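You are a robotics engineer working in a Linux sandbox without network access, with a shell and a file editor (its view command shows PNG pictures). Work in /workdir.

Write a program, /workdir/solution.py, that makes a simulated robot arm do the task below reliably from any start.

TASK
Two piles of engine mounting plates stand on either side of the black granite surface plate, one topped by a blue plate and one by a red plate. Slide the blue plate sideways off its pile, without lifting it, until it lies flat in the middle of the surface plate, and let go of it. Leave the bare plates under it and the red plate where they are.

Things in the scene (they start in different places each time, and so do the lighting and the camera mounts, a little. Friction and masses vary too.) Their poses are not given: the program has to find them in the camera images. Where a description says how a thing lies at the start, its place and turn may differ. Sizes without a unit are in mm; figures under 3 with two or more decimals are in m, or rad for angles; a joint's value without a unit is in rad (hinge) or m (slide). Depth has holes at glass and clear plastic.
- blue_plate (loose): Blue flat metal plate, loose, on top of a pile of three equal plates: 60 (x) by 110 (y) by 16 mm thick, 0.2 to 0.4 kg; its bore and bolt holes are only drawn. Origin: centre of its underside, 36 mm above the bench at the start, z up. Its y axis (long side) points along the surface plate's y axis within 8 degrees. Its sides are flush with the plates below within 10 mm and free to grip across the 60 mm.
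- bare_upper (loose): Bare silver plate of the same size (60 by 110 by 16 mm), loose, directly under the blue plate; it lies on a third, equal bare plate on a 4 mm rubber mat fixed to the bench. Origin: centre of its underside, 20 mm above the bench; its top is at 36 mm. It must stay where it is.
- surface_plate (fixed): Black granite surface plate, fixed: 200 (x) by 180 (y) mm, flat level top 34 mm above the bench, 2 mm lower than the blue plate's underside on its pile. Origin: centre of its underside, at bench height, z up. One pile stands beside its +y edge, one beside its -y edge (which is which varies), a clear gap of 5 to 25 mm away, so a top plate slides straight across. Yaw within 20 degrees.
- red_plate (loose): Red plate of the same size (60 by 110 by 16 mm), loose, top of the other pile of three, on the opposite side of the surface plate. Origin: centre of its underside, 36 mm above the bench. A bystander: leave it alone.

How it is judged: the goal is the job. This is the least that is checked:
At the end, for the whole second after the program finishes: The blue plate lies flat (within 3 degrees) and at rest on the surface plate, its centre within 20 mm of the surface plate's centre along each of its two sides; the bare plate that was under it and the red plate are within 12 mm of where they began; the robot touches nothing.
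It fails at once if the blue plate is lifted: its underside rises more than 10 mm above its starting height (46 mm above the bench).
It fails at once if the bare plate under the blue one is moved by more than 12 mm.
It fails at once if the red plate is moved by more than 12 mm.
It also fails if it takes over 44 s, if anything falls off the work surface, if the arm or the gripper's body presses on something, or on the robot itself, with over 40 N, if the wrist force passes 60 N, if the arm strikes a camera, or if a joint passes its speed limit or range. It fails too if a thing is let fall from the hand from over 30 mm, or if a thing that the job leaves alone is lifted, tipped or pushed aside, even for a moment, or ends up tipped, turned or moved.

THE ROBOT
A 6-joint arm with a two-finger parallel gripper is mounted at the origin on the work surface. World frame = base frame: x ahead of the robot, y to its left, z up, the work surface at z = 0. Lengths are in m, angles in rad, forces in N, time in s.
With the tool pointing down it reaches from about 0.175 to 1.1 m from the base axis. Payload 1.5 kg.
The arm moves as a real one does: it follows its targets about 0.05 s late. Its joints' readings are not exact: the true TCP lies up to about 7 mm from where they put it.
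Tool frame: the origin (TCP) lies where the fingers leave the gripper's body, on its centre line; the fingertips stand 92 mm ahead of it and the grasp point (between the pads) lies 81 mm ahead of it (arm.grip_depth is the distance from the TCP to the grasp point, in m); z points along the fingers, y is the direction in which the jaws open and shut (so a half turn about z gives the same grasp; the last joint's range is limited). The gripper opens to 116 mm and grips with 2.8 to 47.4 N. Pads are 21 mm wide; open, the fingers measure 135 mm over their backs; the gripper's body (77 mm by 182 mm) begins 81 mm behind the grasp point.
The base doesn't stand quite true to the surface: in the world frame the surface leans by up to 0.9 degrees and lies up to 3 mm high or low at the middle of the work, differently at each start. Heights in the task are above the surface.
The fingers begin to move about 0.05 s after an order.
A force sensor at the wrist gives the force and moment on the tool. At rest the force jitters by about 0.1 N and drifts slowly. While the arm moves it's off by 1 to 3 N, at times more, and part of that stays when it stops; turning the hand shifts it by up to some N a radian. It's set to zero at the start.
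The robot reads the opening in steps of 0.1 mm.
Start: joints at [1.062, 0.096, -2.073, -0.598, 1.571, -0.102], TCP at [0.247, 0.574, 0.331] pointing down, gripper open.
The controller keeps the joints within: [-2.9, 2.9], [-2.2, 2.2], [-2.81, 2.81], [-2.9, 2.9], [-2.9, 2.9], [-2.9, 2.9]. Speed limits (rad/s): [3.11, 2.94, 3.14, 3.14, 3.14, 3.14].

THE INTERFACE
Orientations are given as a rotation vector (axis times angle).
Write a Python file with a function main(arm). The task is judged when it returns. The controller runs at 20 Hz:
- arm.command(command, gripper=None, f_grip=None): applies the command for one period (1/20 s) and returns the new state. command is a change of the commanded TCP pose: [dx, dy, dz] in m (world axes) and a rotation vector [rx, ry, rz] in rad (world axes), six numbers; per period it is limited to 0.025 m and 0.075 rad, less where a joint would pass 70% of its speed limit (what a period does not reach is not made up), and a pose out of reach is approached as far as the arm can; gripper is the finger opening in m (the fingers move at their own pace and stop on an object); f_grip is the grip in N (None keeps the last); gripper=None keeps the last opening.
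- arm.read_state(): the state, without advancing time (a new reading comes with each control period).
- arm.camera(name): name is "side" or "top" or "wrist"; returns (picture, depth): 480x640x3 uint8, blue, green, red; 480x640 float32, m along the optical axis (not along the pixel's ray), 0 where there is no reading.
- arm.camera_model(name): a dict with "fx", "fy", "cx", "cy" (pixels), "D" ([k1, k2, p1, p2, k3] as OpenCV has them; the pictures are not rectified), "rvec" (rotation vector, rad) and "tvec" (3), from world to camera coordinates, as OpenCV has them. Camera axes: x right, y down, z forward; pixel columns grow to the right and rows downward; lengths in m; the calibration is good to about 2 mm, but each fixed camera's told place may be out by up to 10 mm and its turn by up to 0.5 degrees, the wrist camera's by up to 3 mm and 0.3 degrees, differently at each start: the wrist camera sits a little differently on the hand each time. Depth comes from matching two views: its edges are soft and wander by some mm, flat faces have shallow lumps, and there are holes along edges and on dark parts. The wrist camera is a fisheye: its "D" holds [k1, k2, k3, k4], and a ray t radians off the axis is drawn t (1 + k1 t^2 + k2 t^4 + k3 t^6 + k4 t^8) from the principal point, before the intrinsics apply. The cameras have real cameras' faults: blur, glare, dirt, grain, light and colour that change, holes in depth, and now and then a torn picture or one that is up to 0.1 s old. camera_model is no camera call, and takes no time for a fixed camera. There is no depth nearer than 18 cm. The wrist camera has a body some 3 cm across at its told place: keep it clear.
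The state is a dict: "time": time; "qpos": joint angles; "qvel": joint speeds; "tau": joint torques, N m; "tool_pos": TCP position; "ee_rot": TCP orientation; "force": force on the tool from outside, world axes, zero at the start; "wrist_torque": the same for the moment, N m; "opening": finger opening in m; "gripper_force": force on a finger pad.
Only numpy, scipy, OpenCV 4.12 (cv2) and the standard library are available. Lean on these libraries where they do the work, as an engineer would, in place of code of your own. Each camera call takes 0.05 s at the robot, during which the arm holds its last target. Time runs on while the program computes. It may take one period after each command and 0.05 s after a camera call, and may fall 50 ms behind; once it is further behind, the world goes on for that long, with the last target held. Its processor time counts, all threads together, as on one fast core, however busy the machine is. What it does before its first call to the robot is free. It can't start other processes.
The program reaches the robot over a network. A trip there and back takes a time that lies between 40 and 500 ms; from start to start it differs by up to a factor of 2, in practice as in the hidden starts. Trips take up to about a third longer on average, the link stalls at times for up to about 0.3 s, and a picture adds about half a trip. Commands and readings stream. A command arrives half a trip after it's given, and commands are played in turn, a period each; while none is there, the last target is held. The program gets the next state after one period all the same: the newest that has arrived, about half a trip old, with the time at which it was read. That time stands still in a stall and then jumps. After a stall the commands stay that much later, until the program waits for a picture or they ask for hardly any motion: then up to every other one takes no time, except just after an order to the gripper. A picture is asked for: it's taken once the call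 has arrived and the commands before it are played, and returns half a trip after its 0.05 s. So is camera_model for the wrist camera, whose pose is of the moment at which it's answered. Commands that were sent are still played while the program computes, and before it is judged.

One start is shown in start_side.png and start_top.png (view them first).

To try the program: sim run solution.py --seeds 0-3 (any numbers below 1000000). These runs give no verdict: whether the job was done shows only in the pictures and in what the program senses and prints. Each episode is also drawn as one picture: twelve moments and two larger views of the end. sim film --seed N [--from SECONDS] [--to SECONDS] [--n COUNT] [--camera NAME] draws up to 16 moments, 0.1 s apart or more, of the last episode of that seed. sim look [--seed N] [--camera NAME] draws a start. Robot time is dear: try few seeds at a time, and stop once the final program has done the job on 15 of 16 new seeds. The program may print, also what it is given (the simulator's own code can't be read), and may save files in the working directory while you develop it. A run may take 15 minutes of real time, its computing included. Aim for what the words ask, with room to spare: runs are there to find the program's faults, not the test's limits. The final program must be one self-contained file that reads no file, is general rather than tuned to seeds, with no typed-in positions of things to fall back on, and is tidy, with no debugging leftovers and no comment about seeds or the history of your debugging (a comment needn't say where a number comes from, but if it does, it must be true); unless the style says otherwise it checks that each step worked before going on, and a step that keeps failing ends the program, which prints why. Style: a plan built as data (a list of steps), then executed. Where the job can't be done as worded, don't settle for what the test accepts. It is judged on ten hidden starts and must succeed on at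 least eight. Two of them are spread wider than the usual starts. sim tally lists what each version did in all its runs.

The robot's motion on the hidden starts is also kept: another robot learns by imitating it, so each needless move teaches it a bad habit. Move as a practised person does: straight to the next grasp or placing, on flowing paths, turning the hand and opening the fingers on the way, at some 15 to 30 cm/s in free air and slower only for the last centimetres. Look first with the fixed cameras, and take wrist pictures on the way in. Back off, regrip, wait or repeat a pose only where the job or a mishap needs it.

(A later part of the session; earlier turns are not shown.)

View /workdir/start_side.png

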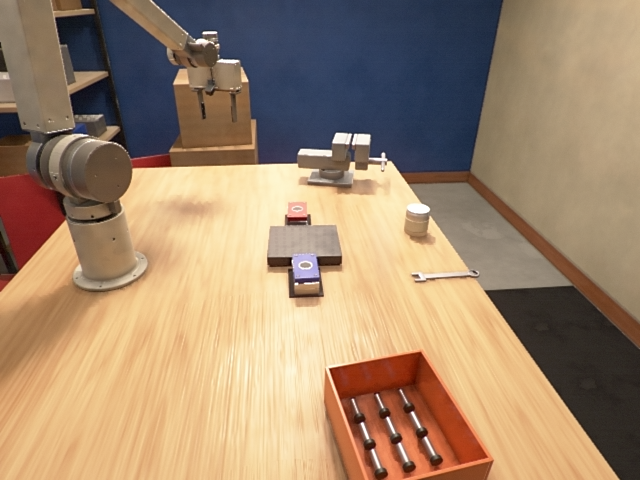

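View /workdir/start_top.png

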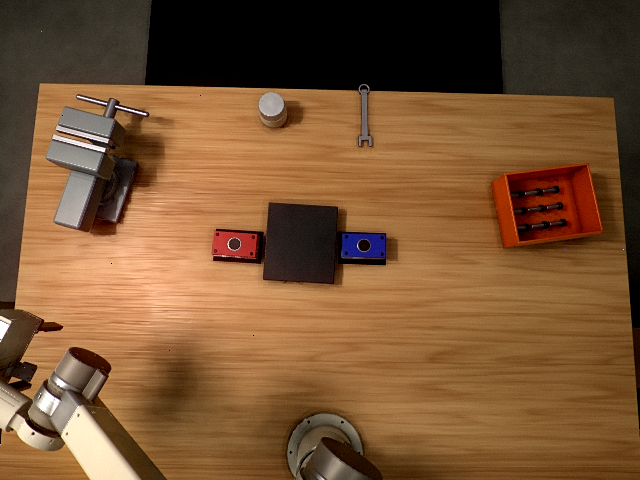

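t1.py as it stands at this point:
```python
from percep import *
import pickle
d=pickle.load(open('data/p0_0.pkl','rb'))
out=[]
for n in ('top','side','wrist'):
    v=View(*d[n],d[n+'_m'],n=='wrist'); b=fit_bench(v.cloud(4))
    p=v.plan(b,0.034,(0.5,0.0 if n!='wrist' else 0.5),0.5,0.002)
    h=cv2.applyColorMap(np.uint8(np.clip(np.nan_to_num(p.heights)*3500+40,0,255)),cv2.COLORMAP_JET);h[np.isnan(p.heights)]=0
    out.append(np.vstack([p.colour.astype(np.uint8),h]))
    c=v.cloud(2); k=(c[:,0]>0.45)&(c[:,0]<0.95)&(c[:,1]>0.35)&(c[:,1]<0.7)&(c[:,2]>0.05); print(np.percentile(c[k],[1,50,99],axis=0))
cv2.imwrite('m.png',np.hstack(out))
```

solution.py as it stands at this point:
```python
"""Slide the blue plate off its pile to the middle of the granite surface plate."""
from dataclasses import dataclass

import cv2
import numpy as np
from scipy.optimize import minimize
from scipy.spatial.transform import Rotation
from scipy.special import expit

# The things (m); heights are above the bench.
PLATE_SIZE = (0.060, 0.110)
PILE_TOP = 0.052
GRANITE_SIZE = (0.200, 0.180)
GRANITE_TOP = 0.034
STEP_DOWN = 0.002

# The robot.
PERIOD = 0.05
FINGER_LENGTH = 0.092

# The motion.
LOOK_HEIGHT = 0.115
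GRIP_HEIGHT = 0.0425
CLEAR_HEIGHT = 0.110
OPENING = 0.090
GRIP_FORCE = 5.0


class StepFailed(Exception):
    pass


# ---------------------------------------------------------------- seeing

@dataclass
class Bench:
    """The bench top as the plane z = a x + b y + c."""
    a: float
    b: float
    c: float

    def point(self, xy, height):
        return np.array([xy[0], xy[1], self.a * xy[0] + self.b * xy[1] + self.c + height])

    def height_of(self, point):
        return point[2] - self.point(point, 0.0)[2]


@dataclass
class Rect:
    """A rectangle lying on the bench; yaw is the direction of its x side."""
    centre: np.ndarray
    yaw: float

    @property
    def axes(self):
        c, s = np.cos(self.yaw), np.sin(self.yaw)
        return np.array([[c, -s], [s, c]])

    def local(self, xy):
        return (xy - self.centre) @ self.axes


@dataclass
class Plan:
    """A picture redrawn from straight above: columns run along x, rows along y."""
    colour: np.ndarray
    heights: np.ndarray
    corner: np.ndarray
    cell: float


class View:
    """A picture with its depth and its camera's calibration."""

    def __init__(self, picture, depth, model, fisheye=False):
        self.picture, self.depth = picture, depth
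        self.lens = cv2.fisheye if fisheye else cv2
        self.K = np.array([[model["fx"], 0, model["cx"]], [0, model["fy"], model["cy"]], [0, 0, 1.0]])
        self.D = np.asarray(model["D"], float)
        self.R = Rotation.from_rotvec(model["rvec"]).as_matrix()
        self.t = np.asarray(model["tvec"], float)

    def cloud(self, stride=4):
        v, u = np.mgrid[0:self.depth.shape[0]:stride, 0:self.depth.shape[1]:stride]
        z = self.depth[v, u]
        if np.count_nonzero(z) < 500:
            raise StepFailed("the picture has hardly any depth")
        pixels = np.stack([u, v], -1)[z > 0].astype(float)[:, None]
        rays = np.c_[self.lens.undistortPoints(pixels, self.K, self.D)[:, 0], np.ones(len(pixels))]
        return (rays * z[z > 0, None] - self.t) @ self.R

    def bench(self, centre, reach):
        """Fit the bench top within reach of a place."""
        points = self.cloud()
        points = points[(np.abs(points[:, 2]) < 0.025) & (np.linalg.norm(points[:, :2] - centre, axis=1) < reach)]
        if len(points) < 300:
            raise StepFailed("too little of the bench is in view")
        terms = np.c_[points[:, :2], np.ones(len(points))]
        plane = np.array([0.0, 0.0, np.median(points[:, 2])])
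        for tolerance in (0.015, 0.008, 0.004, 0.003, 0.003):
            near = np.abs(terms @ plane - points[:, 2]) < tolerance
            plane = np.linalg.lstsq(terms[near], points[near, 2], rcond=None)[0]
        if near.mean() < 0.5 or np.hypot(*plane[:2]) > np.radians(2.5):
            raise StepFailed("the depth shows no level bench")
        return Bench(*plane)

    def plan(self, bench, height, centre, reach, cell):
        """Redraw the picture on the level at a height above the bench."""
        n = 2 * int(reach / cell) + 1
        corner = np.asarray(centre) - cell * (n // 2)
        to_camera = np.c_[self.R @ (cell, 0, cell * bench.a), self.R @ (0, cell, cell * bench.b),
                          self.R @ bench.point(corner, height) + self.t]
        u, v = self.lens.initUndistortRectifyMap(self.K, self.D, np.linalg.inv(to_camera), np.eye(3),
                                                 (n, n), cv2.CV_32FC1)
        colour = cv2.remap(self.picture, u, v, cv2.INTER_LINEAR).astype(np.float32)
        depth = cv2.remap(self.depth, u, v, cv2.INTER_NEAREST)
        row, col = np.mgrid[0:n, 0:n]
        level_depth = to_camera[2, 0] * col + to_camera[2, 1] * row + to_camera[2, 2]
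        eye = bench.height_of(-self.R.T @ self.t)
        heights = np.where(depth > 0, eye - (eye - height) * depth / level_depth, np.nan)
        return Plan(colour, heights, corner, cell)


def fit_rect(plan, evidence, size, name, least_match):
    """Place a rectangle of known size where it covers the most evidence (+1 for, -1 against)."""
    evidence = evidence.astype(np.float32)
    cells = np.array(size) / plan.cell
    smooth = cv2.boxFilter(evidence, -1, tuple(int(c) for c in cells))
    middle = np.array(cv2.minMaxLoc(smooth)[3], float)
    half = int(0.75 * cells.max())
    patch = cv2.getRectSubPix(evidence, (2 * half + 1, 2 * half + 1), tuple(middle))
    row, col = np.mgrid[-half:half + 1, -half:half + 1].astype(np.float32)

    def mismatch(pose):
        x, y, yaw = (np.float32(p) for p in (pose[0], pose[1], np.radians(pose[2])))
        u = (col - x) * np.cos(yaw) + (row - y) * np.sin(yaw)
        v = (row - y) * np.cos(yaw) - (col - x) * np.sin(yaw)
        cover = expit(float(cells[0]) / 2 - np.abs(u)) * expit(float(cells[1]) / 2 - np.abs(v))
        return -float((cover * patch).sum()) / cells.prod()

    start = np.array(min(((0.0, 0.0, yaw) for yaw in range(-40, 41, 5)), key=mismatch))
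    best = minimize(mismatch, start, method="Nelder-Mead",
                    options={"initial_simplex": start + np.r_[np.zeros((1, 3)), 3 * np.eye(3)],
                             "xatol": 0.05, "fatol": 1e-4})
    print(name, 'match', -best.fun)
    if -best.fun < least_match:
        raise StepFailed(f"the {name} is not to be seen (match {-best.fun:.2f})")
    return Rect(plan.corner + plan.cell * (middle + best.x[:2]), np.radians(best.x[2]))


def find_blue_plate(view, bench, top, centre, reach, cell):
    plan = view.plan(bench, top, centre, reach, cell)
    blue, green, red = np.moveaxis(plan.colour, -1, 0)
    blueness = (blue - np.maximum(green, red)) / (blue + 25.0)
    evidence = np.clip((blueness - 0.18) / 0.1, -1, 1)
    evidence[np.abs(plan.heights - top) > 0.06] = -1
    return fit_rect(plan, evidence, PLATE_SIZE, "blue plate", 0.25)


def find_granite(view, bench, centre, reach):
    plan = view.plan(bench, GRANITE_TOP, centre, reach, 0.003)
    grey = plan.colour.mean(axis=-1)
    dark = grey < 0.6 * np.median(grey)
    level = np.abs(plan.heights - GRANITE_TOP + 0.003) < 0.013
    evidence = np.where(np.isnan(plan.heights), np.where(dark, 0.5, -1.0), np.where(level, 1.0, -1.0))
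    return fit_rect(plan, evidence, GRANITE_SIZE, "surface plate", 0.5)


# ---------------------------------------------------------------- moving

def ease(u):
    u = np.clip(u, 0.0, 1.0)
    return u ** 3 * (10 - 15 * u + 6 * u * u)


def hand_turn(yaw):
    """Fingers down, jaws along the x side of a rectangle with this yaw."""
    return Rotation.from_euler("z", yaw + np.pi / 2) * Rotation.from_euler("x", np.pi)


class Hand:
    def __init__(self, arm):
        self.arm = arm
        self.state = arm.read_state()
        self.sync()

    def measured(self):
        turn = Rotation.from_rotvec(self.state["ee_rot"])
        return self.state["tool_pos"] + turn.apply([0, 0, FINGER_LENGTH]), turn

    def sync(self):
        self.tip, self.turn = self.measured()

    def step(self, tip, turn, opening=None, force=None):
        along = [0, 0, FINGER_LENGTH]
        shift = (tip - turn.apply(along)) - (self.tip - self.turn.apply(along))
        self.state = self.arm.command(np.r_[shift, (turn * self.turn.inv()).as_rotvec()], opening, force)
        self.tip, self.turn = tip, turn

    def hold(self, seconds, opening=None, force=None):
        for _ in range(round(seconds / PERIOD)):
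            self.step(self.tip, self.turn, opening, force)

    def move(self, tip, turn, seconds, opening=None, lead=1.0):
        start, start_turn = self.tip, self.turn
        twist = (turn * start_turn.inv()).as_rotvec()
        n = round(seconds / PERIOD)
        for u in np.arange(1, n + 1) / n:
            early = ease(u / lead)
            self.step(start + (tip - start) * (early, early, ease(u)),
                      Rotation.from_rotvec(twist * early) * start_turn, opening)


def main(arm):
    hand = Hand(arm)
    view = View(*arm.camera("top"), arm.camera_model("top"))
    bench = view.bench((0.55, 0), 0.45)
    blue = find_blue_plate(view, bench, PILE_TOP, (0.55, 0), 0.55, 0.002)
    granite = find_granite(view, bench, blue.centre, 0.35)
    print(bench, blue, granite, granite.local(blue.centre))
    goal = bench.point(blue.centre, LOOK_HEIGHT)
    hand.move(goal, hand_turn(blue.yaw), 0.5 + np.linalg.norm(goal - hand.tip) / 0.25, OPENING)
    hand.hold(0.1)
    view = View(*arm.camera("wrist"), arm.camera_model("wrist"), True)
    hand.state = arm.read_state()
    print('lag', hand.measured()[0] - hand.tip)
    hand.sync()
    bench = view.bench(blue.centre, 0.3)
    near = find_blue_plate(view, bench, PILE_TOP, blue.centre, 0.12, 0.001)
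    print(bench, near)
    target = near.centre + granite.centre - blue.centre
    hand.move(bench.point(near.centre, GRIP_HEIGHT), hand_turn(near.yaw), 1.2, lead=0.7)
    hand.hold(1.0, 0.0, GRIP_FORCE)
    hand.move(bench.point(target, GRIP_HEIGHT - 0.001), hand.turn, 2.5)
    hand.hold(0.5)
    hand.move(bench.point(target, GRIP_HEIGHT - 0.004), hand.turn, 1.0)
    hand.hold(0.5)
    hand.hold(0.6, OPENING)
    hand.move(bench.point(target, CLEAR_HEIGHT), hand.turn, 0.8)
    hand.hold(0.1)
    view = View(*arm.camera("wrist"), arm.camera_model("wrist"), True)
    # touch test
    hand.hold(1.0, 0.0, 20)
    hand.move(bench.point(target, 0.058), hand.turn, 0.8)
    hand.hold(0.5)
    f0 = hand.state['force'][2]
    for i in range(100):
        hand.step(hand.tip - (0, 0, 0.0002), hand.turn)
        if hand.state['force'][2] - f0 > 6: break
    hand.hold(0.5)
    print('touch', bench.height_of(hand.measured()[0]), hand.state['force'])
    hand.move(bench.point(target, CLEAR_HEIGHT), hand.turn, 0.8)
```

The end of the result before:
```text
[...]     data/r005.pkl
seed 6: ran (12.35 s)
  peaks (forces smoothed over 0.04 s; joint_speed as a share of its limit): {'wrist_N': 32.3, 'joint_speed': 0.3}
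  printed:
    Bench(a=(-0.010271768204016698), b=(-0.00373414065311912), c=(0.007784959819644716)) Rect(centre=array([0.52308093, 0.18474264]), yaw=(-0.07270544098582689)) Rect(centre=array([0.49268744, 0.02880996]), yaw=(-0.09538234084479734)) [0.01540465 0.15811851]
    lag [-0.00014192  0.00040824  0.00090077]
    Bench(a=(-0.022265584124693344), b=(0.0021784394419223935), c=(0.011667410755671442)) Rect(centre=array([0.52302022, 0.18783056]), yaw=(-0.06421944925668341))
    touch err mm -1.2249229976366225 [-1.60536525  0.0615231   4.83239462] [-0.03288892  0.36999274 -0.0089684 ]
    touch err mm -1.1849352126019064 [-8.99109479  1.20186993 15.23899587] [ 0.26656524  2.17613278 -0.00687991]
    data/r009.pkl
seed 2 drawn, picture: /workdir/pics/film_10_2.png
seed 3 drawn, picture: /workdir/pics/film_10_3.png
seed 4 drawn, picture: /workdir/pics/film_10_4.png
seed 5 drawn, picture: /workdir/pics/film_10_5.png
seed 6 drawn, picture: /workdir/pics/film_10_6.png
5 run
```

```bash
cd /workdir; cat > t3.py <<'E'
import pickle,cv2,numpy as np
from scipy.spatial.transform import Rotation as R
from solution import *
np.set_printoptions(precision=2,suppress=True,linewidth=200)
o=[]
for f,e in ((9,-1.2),(8,-.6),(1,0),(2,0.1),(7,3.1),(5,3.3),(6,4.2)):
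    L=pickle.load(open('data/r00%d.pkl'%f,'rb')); n,im,s,_=L['cam'][1]; m=L['model'][1][1]; s=L['model'][1][2]
    Rc=R.from_rotvec(m['rvec']).as_matrix(); c=-Rc.T@m['tvec'];Rt=R.from_rotvec(s['ee_rot']).as_matrix()
    print(e,Rt.T@(c-s['tool_pos'])*1000, R.from_matrix(Rt.T@Rc.T).as_rotvec(degrees=True),m['fx'],m['cx'],m['cy'],s['opening'], im[1][255:300,245:265].max())
    a=im[0][245:365,90:550]; a=np.uint8(np.clip(a*(150/np.median(a)),0,255))
    a=cv2.resize(a,None,fx=4,fy=2.3,interpolation=cv2.INTER_CUBIC)
    cv2.putText(a,str(e),(10,30),0,1,(0,0,255),2)
    o.append(a)
cv2.imwrite('m.png',np.vstack(o))
E
python3 t3.py; python3 t2.py data/r00[5-9].pkl 2>&1 | grep range
```

View /workdir/m.png

```text
-1.2 [ 66.71  -3.75 -86.66] [-10.13 -10.13  89.54] 248.5 316.248 242.58800000000002 0.089973 0.31713873
-0.6 [ 66.71  -3.75 -86.66] [-10.13 -10.13  89.54] 248.5 316.248 242.58800000000002 0.089973 0.3267687
0 [ 66.71  -3.75 -86.66] [-10.13 -10.13  89.54] 248.5 316.248 242.58800000000002 0.089973 0.31230885
0.1 [ 66.72  -3.75 -86.65] [-10.13 -10.13  89.54] 248.5 316.248 242.58800000000002 0.089973 0.32852468
3.1 [ 66.71  -3.75 -86.66] [-10.13 -10.13  89.54] 248.5 316.248 242.58800000000002 0.089973 0.3359168
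3.3 [ 66.71  -3.75 -86.66] [-10.13 -10.13  89.54] 248.5 316.248 242.58800000000002 0.089973 0.32084125
4.2 [ 66.71  -3.74 -86.66] [-10.13 -10.13  89.54] 248.5 316.248 242.58800000000002 0.089973 0.31605884
   plate height 52.268393542594815 size [ 59.6 109.6] range err mm [-1.6186 -0.8829]
   plate height 52.27767196190861 size [ 59.9 109.3] range err mm [-0.4016 -1.5332]
   plate height 52.33245099160502 size [ 59.6 109.7] range err mm [-1.6952 -0.6935]
   plate height 52.02733915342704 size [ 59.5 109.1] range err mm [-2.0472 -2.01  ]
   plate height 52.10846741508783 size [ 59.2 108.8] range err mm [-3.251  -2.6599]
```

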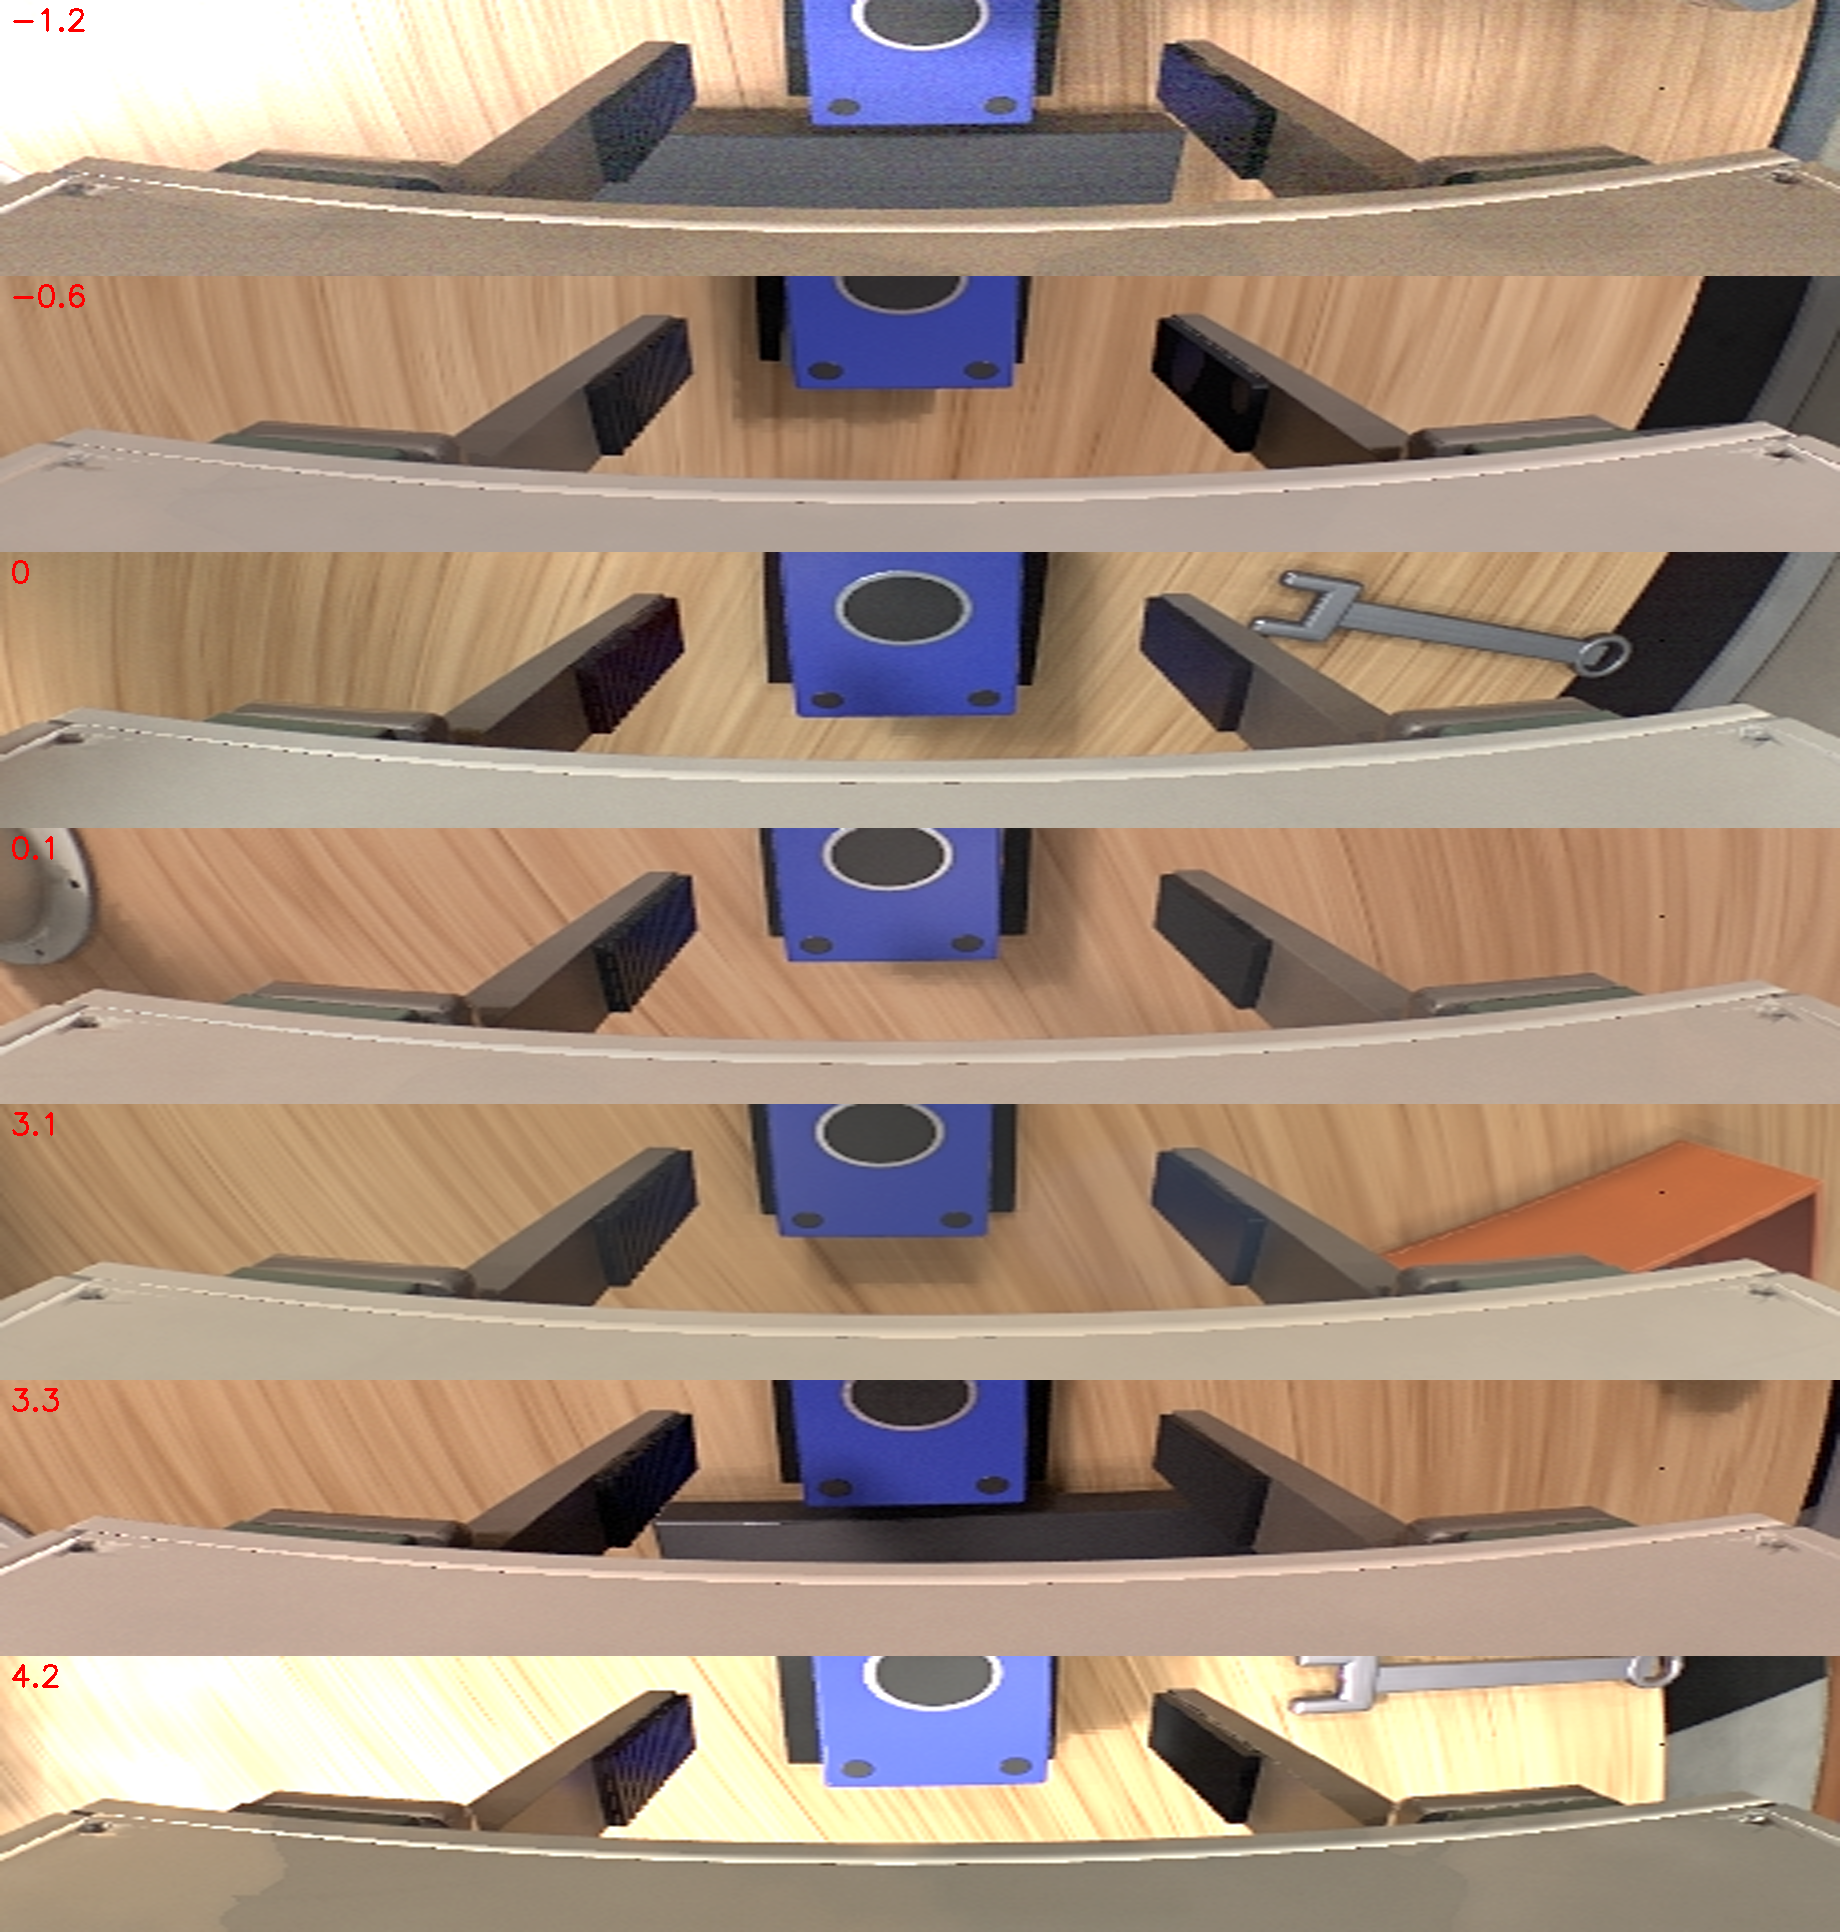

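```bash
cd /workdir; mkdir -p looks; for s in $(seq 10 49); do p=$(sim look --seed $s --camera top | sed 's/picture: //'); cp $p looks/$s.png; done; python3 -c "
import cv2,numpy as np
I=[]
for s in range(10,50):
    im=cv2.imread(f'looks/{s}.png'); c=im[80:380,130:530].astype(np.float32)
    b,g,r=np.moveaxis(c,-1,0); e=(b-np.maximum(g,r))/(b+25); sm=cv2.blur(e,(9,9)); _,pk,_,l=cv2.minMaxLoc(sm)
    m=sm.copy(); cv2.circle(m,l,45,-1,-1); print(s,'%.2f %.2f'%(pk,m.max()),end=' | ')
    I.append(cv2.resize(im[80:380,130:530],(240,180)))
cv2.imwrite('m.png',np.vstack([np.hstack(I[i:i+8]) for i in range(0,40,8)]))"
```

View /workdir/m.png

```text
10 0.68 0.08 | 11 0.53 0.15 | 12 0.64 0.01 | 13 0.66 0.09 | 14 0.58 0.11 | 15 0.63 0.00 | 16 0.62 0.04 | 17 0.69 0.04 | 18 0.61 0.03 | 19 0.67 0.03 | 20 0.67 0.23 | 21 0.55 0.03 | 22 0.64 0.06 | 23 0.64 -0.02 | 24 0.74 0.00 | 25 0.58 0.06 | 26 0.75 0.28 | 27 0.67 0.03 | 28 0.58 0.06 | 29 0.66 0.00 | 30 0.62 0.04 | 31 0.67 0.11 | 32 0.58 0.02 | 33 0.66 0.00 | 34 0.58 0.00 | 35 0.72 0.06 | 36 0.59 0.10 | 37 0.64 0.03 | 38 0.70 0.00 | 39 0.55 0.12 | 40 0.66 0.04 | 41 0.60 0.15 | 42 0.63 0.07 | 43 0.68 0.00 | 44 0.65 0.02 | 45 0.63 0.01 | 46 0.68 0.10 | 47 0.70 -0.01 | 48 0.58 0.00 | 49 0.71 0.06 |
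```

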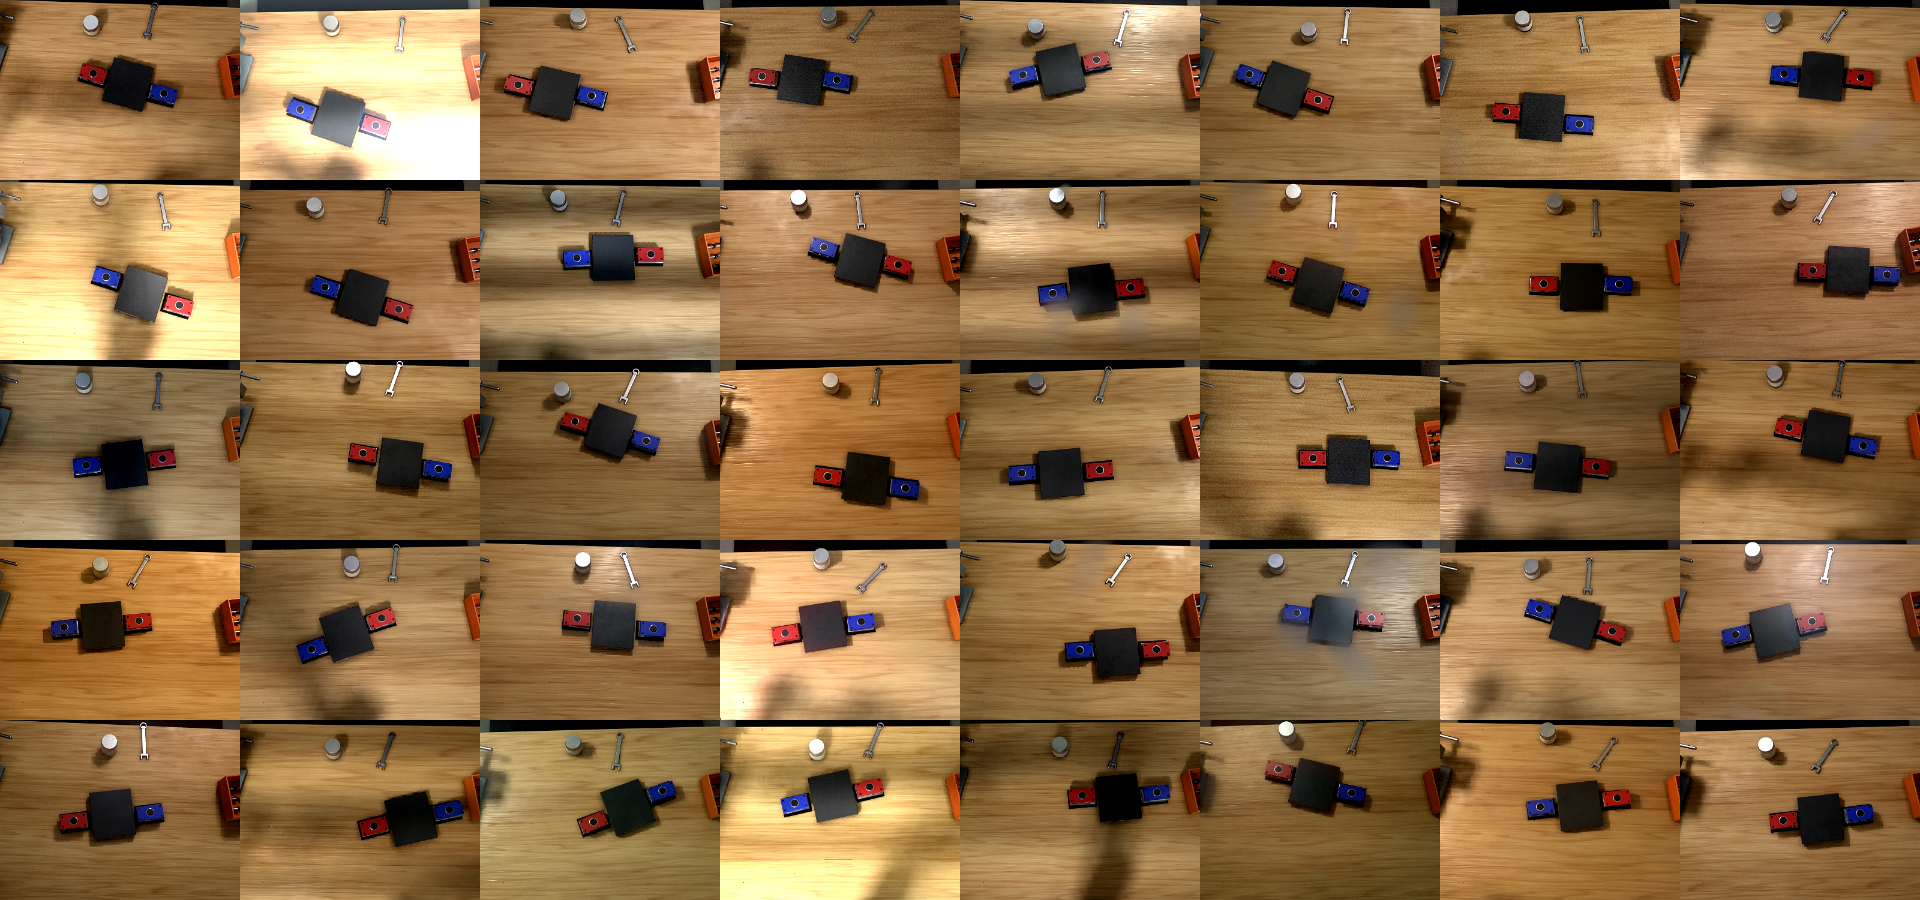

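```bash
cd /workdir; cp solution.py old0.py; cat > solution.py <<'E'
"""Slide the blue plate off its pile to the middle of the granite surface plate.

A fixed camera finds the plate and the granite, and a wrist picture on the way in places the plate
relative to the hand. The fingers take it lightly near its leading end: held so, it can pivot between
the pads and keeps resting on the pile, and then on the granite, while the hand draws it across.
"""
from dataclasses import dataclass
from typing import Callable, Optional

import cv2
import numpy as np
from scipy.optimize import minimize
from scipy.spatial.transform import Rotation
from scipy.special import expit

# The things (m). Heights are above the bench.
PLATE_SIZE = (0.060, 0.110)
PLATE_THICKNESS = 0.016
PILE_LEVEL = 0.036          # the blue plate's underside on its pile
GRANITE_SIZE = (0.200, 0.180)
GRANITE_LEVEL = 0.034

# The robot.
PERIOD = 0.05
FINGER = np.array([0.0, 0.0, 0.092])    # from the TCP to the fingertips, tool frame
WRIST_RANGE = 2.7                       # the part of the last joint's range that is used

# The motion. Places are those of the fingertips.
LOOK_HEIGHT = 0.125         # keeps the plate beyond the wrist camera's least range
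LOOK_LEAD = 0.025           # ahead of the plate's centre, with all of the plate still in view
GRIP_LEAD = 0.035           # ahead of the plate's centre
GRIP_HEIGHT = 0.009         # above the plate's underside
OPENING = 0.084
GRIP_FORCE = 2.8
AIR_SPEED, NEAR_SPEED, SLIDE_SPEED = 0.28, 0.15, 0.11
TURN_SPEED = 0.9
TRIM_GAIN = 0.0005          # m/s of height per N on the hand
TRIM_SPEED = 0.0015
TRIM_RANGE = 0.003

# The checks.
BUMP_FORCE = 15.0
CENTRE_TOLERANCE = 0.012
TRIES = 3
LAST_RETRY_TIME = 30.0


class StepFailed(Exception):
    """A step did not have its effect; the message says why."""


def require(condition, why):
    if not condition:
        raise StepFailed(why)


# ------------------------------------------------------------------ seeing

@dataclass
class Bench:
    """The bench top as the plane z = a x + b y + c."""
    a: float
    b: float
    c: float

    def point(self, xy, height):
        return np.array([xy[0], xy[1], self.a * xy[0] + self.b * xy[1] + self.c + height])

    def height_of(self, point):
        return point[2] - self.point(point, 0.0)[2]

    @property
    def lean(self):
        return Rotation.from_rotvec([self.b, -self.a, 0.0])


@dataclass
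class Rect:
    """A rectangle lying level; yaw is the direction of its x side."""
    centre: np.ndarray
    yaw: float

    @property
    def axes(self):
        c, s = np.cos(self.yaw), np.sin(self.yaw)
        return np.array([[c, -s], [s, c]])

    def local(self, xy):
        return (xy - self.centre) @ self.axes


@dataclass
class Map:
    """A picture redrawn from straight above: columns run along x, rows along y."""
    colour: np.ndarray
    heights: np.ndarray     # NaN where there is no depth
    corner: np.ndarray
    cell: float


class View:
    """A picture with its depth, and the camera's calibration and pose (world to camera)."""

    def __init__(self, images, model, pose, lens):
        self.picture, self.depth = images
        self.K = np.array([[model["fx"], 0, model["cx"]], [0, model["fy"], model["cy"]], [0, 0, 1.0]])
        self.D = np.asarray(model["D"], float)
        self.R, self.t = pose[:3, :3], pose[:3, 3]
        self.eye = -self.R.T @ self.t
        self.lens = lens

    def aim(self):
        """Where the optical axis meets the bench."""
        return (self.eye - self.R[2] * self.eye[2] / self.R[2, 2])[:2]

    def cloud(self, stride=4):
        v, u = np.mgrid[0:self.depth.shape[0]:stride, 0:self.depth.shape[1]:stride]
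        z = self.depth[v, u]
        require(np.count_nonzero(z) > 500, "the picture has hardly any depth")
        pixels = np.stack([u, v], -1)[z > 0].astype(float)[:, None]
        rays = np.c_[self.lens.undistortPoints(pixels, self.K, self.D)[:, 0], np.ones(len(pixels))]
        return (rays * z[z > 0, None] - self.t) @ self.R

    def bench(self, centre, reach):
        """Fit the bench top within reach of a place."""
        points = self.cloud()
        points = points[(np.abs(points[:, 2]) < 0.03) & (np.linalg.norm(points[:, :2] - centre, axis=1) < reach)]
        require(len(points) > 300, "too little of the bench is in view")
        terms = np.c_[points[:, :2], np.ones(len(points))]
        plane = np.array([0.0, 0.0, np.percentile(points[:, 2], 35)])
        for tolerance in (0.012, 0.008, 0.004, 0.003, 0.003):
            near = np.abs(terms @ plane - points[:, 2]) < tolerance
            plane = np.linalg.lstsq(terms[near], points[near, 2], rcond=None)[0]
        require(near.mean() > 0.4 and np.hypot(*plane[:2]) < np.radians(3), "the depth shows no level bench")
        return Bench(*plane)

    def map(self, bench, height, centre, reach, cell):
        """Redraw the picture on the level at a height above the bench."""
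        n = 2 * int(reach / cell) + 1
        corner = np.asarray(centre) - cell * (n // 2)
        to_camera = np.c_[self.R @ (cell, 0, cell * bench.a), self.R @ (0, cell, cell * bench.b),
                          self.R @ bench.point(corner, height) + self.t]
        u, v = self.lens.initUndistortRectifyMap(self.K, self.D, np.linalg.inv(to_camera), np.eye(3),
                                                 (n, n), cv2.CV_32FC1)
        colour = cv2.remap(self.picture, u, v, cv2.INTER_LINEAR).astype(np.float32)
        depth = cv2.remap(self.depth, u, v, cv2.INTER_NEAREST)
        row, col = np.mgrid[0:n, 0:n]
        level_depth = to_camera[2, 0] * col + to_camera[2, 1] * row + to_camera[2, 2]
        eye_height = bench.height_of(self.eye)
        heights = np.where(depth > 0, eye_height - (eye_height - height) * depth / level_depth, np.nan)
        return Map(colour, heights, corner, cell)


def pose_matrix(rotvec, shift):
    pose = np.eye(4)
    pose[:3, :3], pose[:3, 3] = Rotation.from_rotvec(rotvec).as_matrix(), shift
    return pose


def fit_rect(area, evidence, size, name, least_match):
    """Place a rectangle of known size where it covers the most evidence (+1 for, -1 against)."""
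    evidence = evidence.astype(np.float32)
    width, length = (side / area.cell for side in size)
    middle = np.array(cv2.minMaxLoc(cv2.blur(evidence, (int(width), int(length))))[3], float)
    half = int(0.75 * max(width, length))
    patch = cv2.getRectSubPix(evidence, (2 * half + 1, 2 * half + 1), tuple(middle))
    row, col = np.mgrid[-half:half + 1, -half:half + 1].astype(np.float32)

    def mismatch(pose):
        x, y, yaw = np.float32([pose[0], pose[1], np.radians(pose[2])])
        u = (col - x) * np.cos(yaw) + (row - y) * np.sin(yaw)
        v = (row - y) * np.cos(yaw) - (col - x) * np.sin(yaw)
        cover = expit(width / 2 - np.abs(u)) * expit(length / 2 - np.abs(v))
        return -float((cover * patch).sum()) / (width * length)

    start = np.array(min(((0.0, 0.0, yaw) for yaw in range(-40, 41, 5)), key=mismatch))
    simplex = start + np.vstack([np.zeros(3), 3 * np.eye(3)])
    best = minimize(mismatch, start, method="Nelder-Mead",
                    options={"initial_simplex": simplex, "xatol": 0.05, "fatol": 1e-4})
    require(-best.fun > least_match, f"the {name} is not to be seen (match {-best.fun:.2f})")
    return Rect(area.corner + area.cell * (middle + best.x[:2]), np.radians(best.x[2]))


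def find_plate(view, bench, level, centre, reach, cell):
    """Find the blue plate, whose underside lies at the given level."""
    top = level + PLATE_THICKNESS
    area = view.map(bench, top, centre, reach, cell)
    blue, green, red = np.moveaxis(area.colour, -1, 0)
    blueness = (blue - np.maximum(green, red)) / (blue + 25.0)
    margin = np.ones((int(0.014 / cell),) * 2, np.uint8)    # edges in depth are not to be trusted
    off_level = cv2.erode(np.uint8(np.abs(area.heights - top) > 0.011), margin) > 0
    blueness[off_level] = 0.0
    peak = cv2.blur(blueness, (int(0.02 / cell),) * 2).max()
    require(peak > 0.15, "nothing blue is to be seen")
    evidence = np.clip((blueness / peak - 0.45) / 0.2, -1, 1)
    return fit_rect(area, evidence, PLATE_SIZE, "blue plate", 0.25)


def find_granite(view, bench, centre, reach):
    """Find the surface plate by its height; dark holes in the depth count for it, things on it not at all."""
    area = view.map(bench, GRANITE_LEVEL, centre, reach, 0.003)
    grey = area.colour.mean(axis=-1)
    dark = grey < 0.6 * np.median(grey)
    hole = np.isnan(area.heights)
    rise = area.heights - GRANITE_LEVEL
    evidence = np.select([hole & dark, hole, rise < -0.016, rise < 0.009, rise < 0.03],
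                         [0.5, 0.0, -1.0, 1.0, 0.0], -1.0)
    return fit_rect(area, evidence, GRANITE_SIZE, "surface plate", 0.35)


# ------------------------------------------------------------------ moving

def ease(u):
    u = np.clip(u, 0.0, 1.0)
    return u * u * (3 - 2 * u)


def progress(length, speed, ramp):
    """The share of a path done after each period, with a smooth start and stop of `ramp` seconds."""
    seconds = max(length / speed, ramp) + ramp
    t = np.arange(0.5 * PERIOD, seconds, PERIOD)
    pace = ease(t / ramp) * ease((seconds - t) / ramp)
    return np.cumsum(pace) / pace.sum()


class Hand:
    """Commands the fingertips' pose, and keeps the newest state."""

    def __init__(self, arm):
        self.arm = arm
        self.wrist_model = arm.camera_model("wrist")
        self.take_bearings()
        self.tool_to_camera = pose_matrix(self.wrist_model["rvec"], self.wrist_model["tvec"]) @ self.tool_pose()

    def tool_pose(self):
        return pose_matrix(self.state["ee_rot"], self.state["tool_pos"])

    def measured_tip(self):
        return self.state["tool_pos"] + Rotation.from_rotvec(self.state["ee_rot"]).apply(FINGER)

    def take_bearings(self):
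        """At rest and touching nothing: count moves and forces from here."""
        self.state = self.arm.read_state()
        self.tip, self.turn = self.measured_tip(), Rotation.from_rotvec(self.state["ee_rot"])
        self.free_force = np.array(self.state["force"])

    @property
    def force(self):
        return self.state["force"] - self.free_force

    @property
    def opening(self):
        return self.state["opening"]

    def arrived(self, within):
        return np.linalg.norm(self.measured_tip() - self.tip) < within

    def step(self, tip, turn, opening=None):
        shift = (tip - turn.apply(FINGER)) - (self.tip - self.turn.apply(FINGER))
        self.state = self.arm.command(np.r_[shift, (turn * self.turn.inv()).as_rotvec()], opening, GRIP_FORCE)
        self.tip, self.turn = tip, turn

    def feel(self):
        force = np.linalg.norm(self.force)
        require(force < BUMP_FORCE, f"the hand ran into something ({force:.0f} N)")

    def hold_until(self, done, seconds, opening=None):
        for _ in range(round(seconds / PERIOD)):
            self.step(self.tip, self.turn, opening)
            if done():
                return True
        return False

    def move(self, bend, goal, turn, speed, ramp, guarded=True):
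        """Follow the parabola to the goal that `bend` shapes, turning and opening the hand on the way."""
        u = np.linspace(0, 1, 101)[:, None]
        curve = (1 - u) ** 2 * self.tip + 2 * u * (1 - u) * bend + u ** 2 * goal
        arc = np.r_[0.0, np.cumsum(np.linalg.norm(np.diff(curve, axis=0), axis=1))]
        first_turn, twist = self.turn, (turn * self.turn.inv()).as_rotvec()
        length = max(arc[-1], speed * np.linalg.norm(twist) / TURN_SPEED)
        for share in progress(length, speed, ramp):
            tip = np.array([np.interp(share * arc[-1], arc, axis) for axis in curve.T])
            self.step(tip, Rotation.from_rotvec(twist * ease(share / 0.9)) * first_turn, OPENING)
            if guarded:
                self.feel()

    def look(self):
        """Take a wrist picture once the arm has come to rest."""
        for _ in range(2):
            self.step(self.tip, self.turn)
        images = self.arm.camera("wrist")
        self.take_bearings()
        return View(images, self.wrist_model, self.tool_to_camera @ np.linalg.inv(self.tool_pose()), cv2.fisheye)


# ------------------------------------------------------------------ the steps

class Job:
    """What is known of the scene, and the steps that act on it. Each step checks its own effect."""

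    def __init__(self, arm):
        self.arm = arm
        self.hand = Hand(arm)
        self.cameras = ["top", "side"]
        self.bench = self.plate = self.granite = None
        self.granite_offset = None      # from the fixed camera: the granite's centre less the plate's

    def level_at(self, centre):
        """The level on which the plate rests; it tips onto the granite as its centre leaves the pile."""
        beyond_edge = abs(self.granite.local(centre)[1]) - GRANITE_SIZE[1] / 2
        return np.interp(beyond_edge, [-0.03, 0.02], [GRANITE_LEVEL, PILE_LEVEL])

    def ahead(self, lead):
        """The place on the plate's long axis that lies `lead` towards its goal."""
        along = self.plate.axes[:, 1]
        return self.plate.centre + along * np.copysign(lead, along @ (self.granite.centre - self.plate.centre))

    def grip_turns(self):
        """The two turns of the hand that grip across the plate, the nearer first."""
        turns = [self.bench.lean * Rotation.from_euler("xz", [np.pi, self.plate.yaw + side * np.pi / 2])
                 for side in (1, -1)]
        return sorted(turns, key=lambda turn: (turn * self.hand.turn.inv()).magnitude())

    def holding(self):
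        return abs(self.hand.opening - PLATE_SIZE[0]) < 0.004 and self.hand.state["gripper_force"] > 1.0

    def survey(self):
        name = self.cameras[0]
        self.cameras.reverse()
        model = self.arm.camera_model(name)
        view = View(self.arm.camera(name), model, pose_matrix(model["rvec"], model["tvec"]), cv2)
        self.bench = view.bench(view.aim(), 0.45)
        self.plate = find_plate(view, self.bench, PILE_LEVEL, view.aim(), 0.6, 0.002)
        self.granite = find_granite(view, self.bench, self.plate.centre, 0.35)
        across, along = np.abs(self.granite.local(self.plate.centre))
        require(across < 0.08 and 0.125 < along < 0.2 and abs(self.plate.yaw - self.granite.yaw) < np.radians(20),
                "the blue plate is not seen beside the surface plate")
        self.granite_offset = self.granite.centre - self.plate.centre

    def approach(self):
        hand = self.hand
        goal = self.bench.point(self.ahead(LOOK_LEAD), LOOK_HEIGHT)
        swing = np.arctan2(goal[1], goal[0]) - np.arctan2(hand.tip[1], hand.tip[0])
        turn, other_turn = self.grip_turns()
        if abs(hand.state["qpos"][5] + swing - (turn * hand.turn.inv()).as_rotvec()[2]) > WRIST_RANGE:
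            turn = other_turn
        bend = hand.tip + (goal - hand.tip) * (0.8, 0.8, 0.3)
        hand.move(bend, goal, turn, AIR_SPEED, 0.55)

    def look_closer(self):
        view = self.hand.look()
        here = self.hand.tip[:2]
        bench = view.bench(here, 0.3)
        plate = find_plate(view, bench, self.level_at(self.plate.centre), here, 0.16, 0.001)
        require(np.linalg.norm(plate.centre - self.plate.centre) < 0.06, "the blue plate is not where it was expected")
        if self.granite_offset is not None:
            self.granite.centre, self.granite_offset = plate.centre + self.granite_offset, None
        self.bench, self.plate = bench, plate

    def grip(self):
        hand = self.hand
        goal = self.bench.point(self.ahead(GRIP_LEAD), self.level_at(self.plate.centre) + GRIP_HEIGHT)
        bend = np.r_[goal[:2], 0.75 * hand.tip[2] + 0.25 * goal[2]]
        hand.move(bend, goal, self.grip_turns()[0], NEAR_SPEED, 0.5)
        gripped = hand.hold_until(lambda: self.holding() and hand.arrived(0.003), 2.0, opening=0.0)
        hand.feel()
        require(gripped, f"the fingers did not close on the plate (opening {1000 * hand.opening:.0f} mm)")

    def slide(self):
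        """Draw the plate along its support; the height yields to the force, so as neither to carry nor to press it."""
        hand, start = self.hand, self.plate.centre
        travel = self.granite.centre - start
        lead = hand.tip[:2] - start
        trim = 0.0

        def draw(share):
            nonlocal trim
            pace = np.clip(TRIM_GAIN * hand.force[2], -TRIM_SPEED, TRIM_SPEED)
            trim = np.clip(trim + pace * PERIOD, -TRIM_RANGE, TRIM_RANGE)
            centre = self.plate.centre = start + share * travel
            hand.step(self.bench.point(centre + lead, self.level_at(centre) + GRIP_HEIGHT + trim), hand.turn)
            hand.feel()
            require(hand.opening > PLATE_SIZE[0] - 0.006, "the plate slipped from the fingers")

        for share in progress(np.linalg.norm(travel), SLIDE_SPEED, 0.6):
            draw(share)
        for _ in range(round(0.8 / PERIOD)):
            weight_is_off = hand.force[2] > -0.8
            if weight_is_off and hand.arrived(0.004):
                break
            draw(1.0)

    def release(self):
        hand = self.hand
        require(hand.hold_until(lambda: hand.opening > PLATE_SIZE[0] + 0.003, 2.0, OPENING), "the fingers did not open")

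    def withdraw(self):
        hand = self.hand
        goal = self.bench.point(hand.tip[:2], LOOK_HEIGHT)
        hand.move((hand.tip + goal) / 2, goal, hand.turn, AIR_SPEED, 0.45, guarded=False)

    def inspect(self):
        view = self.hand.look()
        here = self.hand.tip[:2]
        bench = view.bench(here, 0.3)
        self.plate = find_plate(view, bench, GRANITE_LEVEL, here, 0.16, 0.001)
        granite = find_granite(view, bench, self.granite.centre, 0.2)
        require(np.linalg.norm(granite.centre - self.granite.centre) < 0.04,
                "the surface plate is not where it was expected")
        self.bench, self.granite = bench, granite

    def confirm(self):
        offset = self.granite.local(self.plate.centre)
        where = f"the blue plate lies {1000 * offset[0]:.1f}, {1000 * offset[1]:.1f} mm from the surface plate's centre"
        require(np.abs(offset).max() < CENTRE_TOLERANCE, where)
        print(f"Done: {where}.")

    def back_off(self):
        self.hand.hold_until(lambda: self.hand.opening > OPENING - 0.01, 2.0, OPENING)
        self.withdraw()


# ------------------------------------------------------------------ the plan

@dataclass(frozen=True)
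class Step:
    name: str
    act: Callable
    resume_at: Optional[str] = None         # where to go on after a failure; None ends the program
    recover: Optional[Callable] = None      # what to do first after a failure


PLAN = [
    Step("survey", Job.survey, resume_at="survey"),
    Step("approach", Job.approach),
    Step("look closer", Job.look_closer, resume_at="look closer"),
    Step("grip", Job.grip, resume_at="look closer", recover=Job.back_off),
    Step("slide", Job.slide, resume_at="look closer", recover=Job.back_off),
    Step("release", Job.release, resume_at="release"),
    Step("withdraw", Job.withdraw),
    Step("inspect", Job.inspect, resume_at="inspect"),
    Step("confirm", Job.confirm, resume_at="grip"),
]


def execute(plan, job):
    names = [step.name for step in plan]
    failures = dict.fromkeys(names, 0)
    index = 0
    while index < len(plan):
        step = plan[index]
        try:
            step.act(job)
            index += 1
        except StepFailed as why:
            failures[step.name] += 1
            print(f"Step '{step.name}' failed: {why}.")
            if step.recover:
                step.recover(job)
            if step.resume_at is None or failures[step.name] >= TRIES or job.hand.state["time"] > LAST_RETRY_TIME:
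                print(f"Giving up at '{step.name}': {why}.")
                return
            index = names.index(step.resume_at)


def main(arm):
    execute(PLAN, Job(arm))
E
cat > t4.py <<'E'
import pickle,sys,glob,time,numpy as np,cv2
import solution as S
from solution import *
np.set_printoptions(precision=1,suppress=True,linewidth=200)
_m=S.minimize
def mm(*a,**k):
    r=_m(*a,**k); print('[%.2f]'%-r.fun,end=' '); return r
S.minimize=mm
d=pickle.load(open('data/p0_0.pkl','rb'))
def V(im,m,n): return View(im,m,pose_matrix(m['rvec'],m['tvec']),cv2.fisheye if n=='wrist' else cv2)
for n in ('top','side'):
    t=time.process_time()
    v=V(d[n],d[n+'_m'],n); b=v.bench(v.aim(),.45); p=find_plate(v,b,.036,v.aim(),.6,.002); g=find_granite(v,b,p.centre,.35)
    print(n,p.centre*1000,g.local(p.centre)*1000,np.degrees([p.yaw,g.yaw]),time.process_time()-t)
for f in sorted(glob.glob('data/r00*.pkl')):
    L=pickle.load(open(f,'rb')); print(f)
    for k,((n,im,s,i),(n2,m,s2)) in enumerate(zip(L['cam'],L['model'])):
        v=V(im,m,n); c=s['tool_pos'][:2] if k else v.aim()
        b=v.bench(c,.3 if k else .45); p=find_plate(v,b,.036 if k<2 else .034,c,.16 if k else .6,.001 if k else .002)
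        try: g=find_granite(v,b,g.centre if k else p.centre,.2 if k else .35)
        except StepFailed as e: print(e); continue
        print(n,p.centre*1000,g.local(p.centre)*1000,np.degrees([p.yaw,g.yaw]))
E
python3 t4.py
```

```text
[0.64] [0.85] top [ 420.8 -115.1] [  -2.2 -155. ] [-18.5 -18.7] 0.1039911
[1.00] [0.00] 
Traceback (most recent call last):
  File "/workdir/t4.py", line 13, in <module>
    v=V(d[n],d[n+'_m'],n); b=v.bench(v.aim(),.45); p=find_plate(v,b,.036,v.aim(),.6,.002); g=find_granite(v,b,p.centre,.35)
                                                                                             ~~~~~~~~~~~~^^^^^^^^^^^^^^^^^^
  File "/workdir/solution.py", line 208, in find_granite
    return fit_rect(area, evidence, GRANITE_SIZE, "surface plate", 0.35)
  File "/workdir/solution.py", line 180, in fit_rect
    require(-best.fun > least_match, f"the {name} is not to be seen (match {-best.fun:.2f})")
    ~~~~~~~^^^^^^^^^^^^^^^^^^^^^^^^^^^^^^^^^^^^^^^^^^^^^^^^^^^^^^^^^^^^^^^^^^^^^^^^^^^^^^^^^^
  File "/workdir/solution.py", line 54, in require
    raise StepFailed(why)
solution.StepFailed: the surface plate is not to be seen (match 0.00)
```

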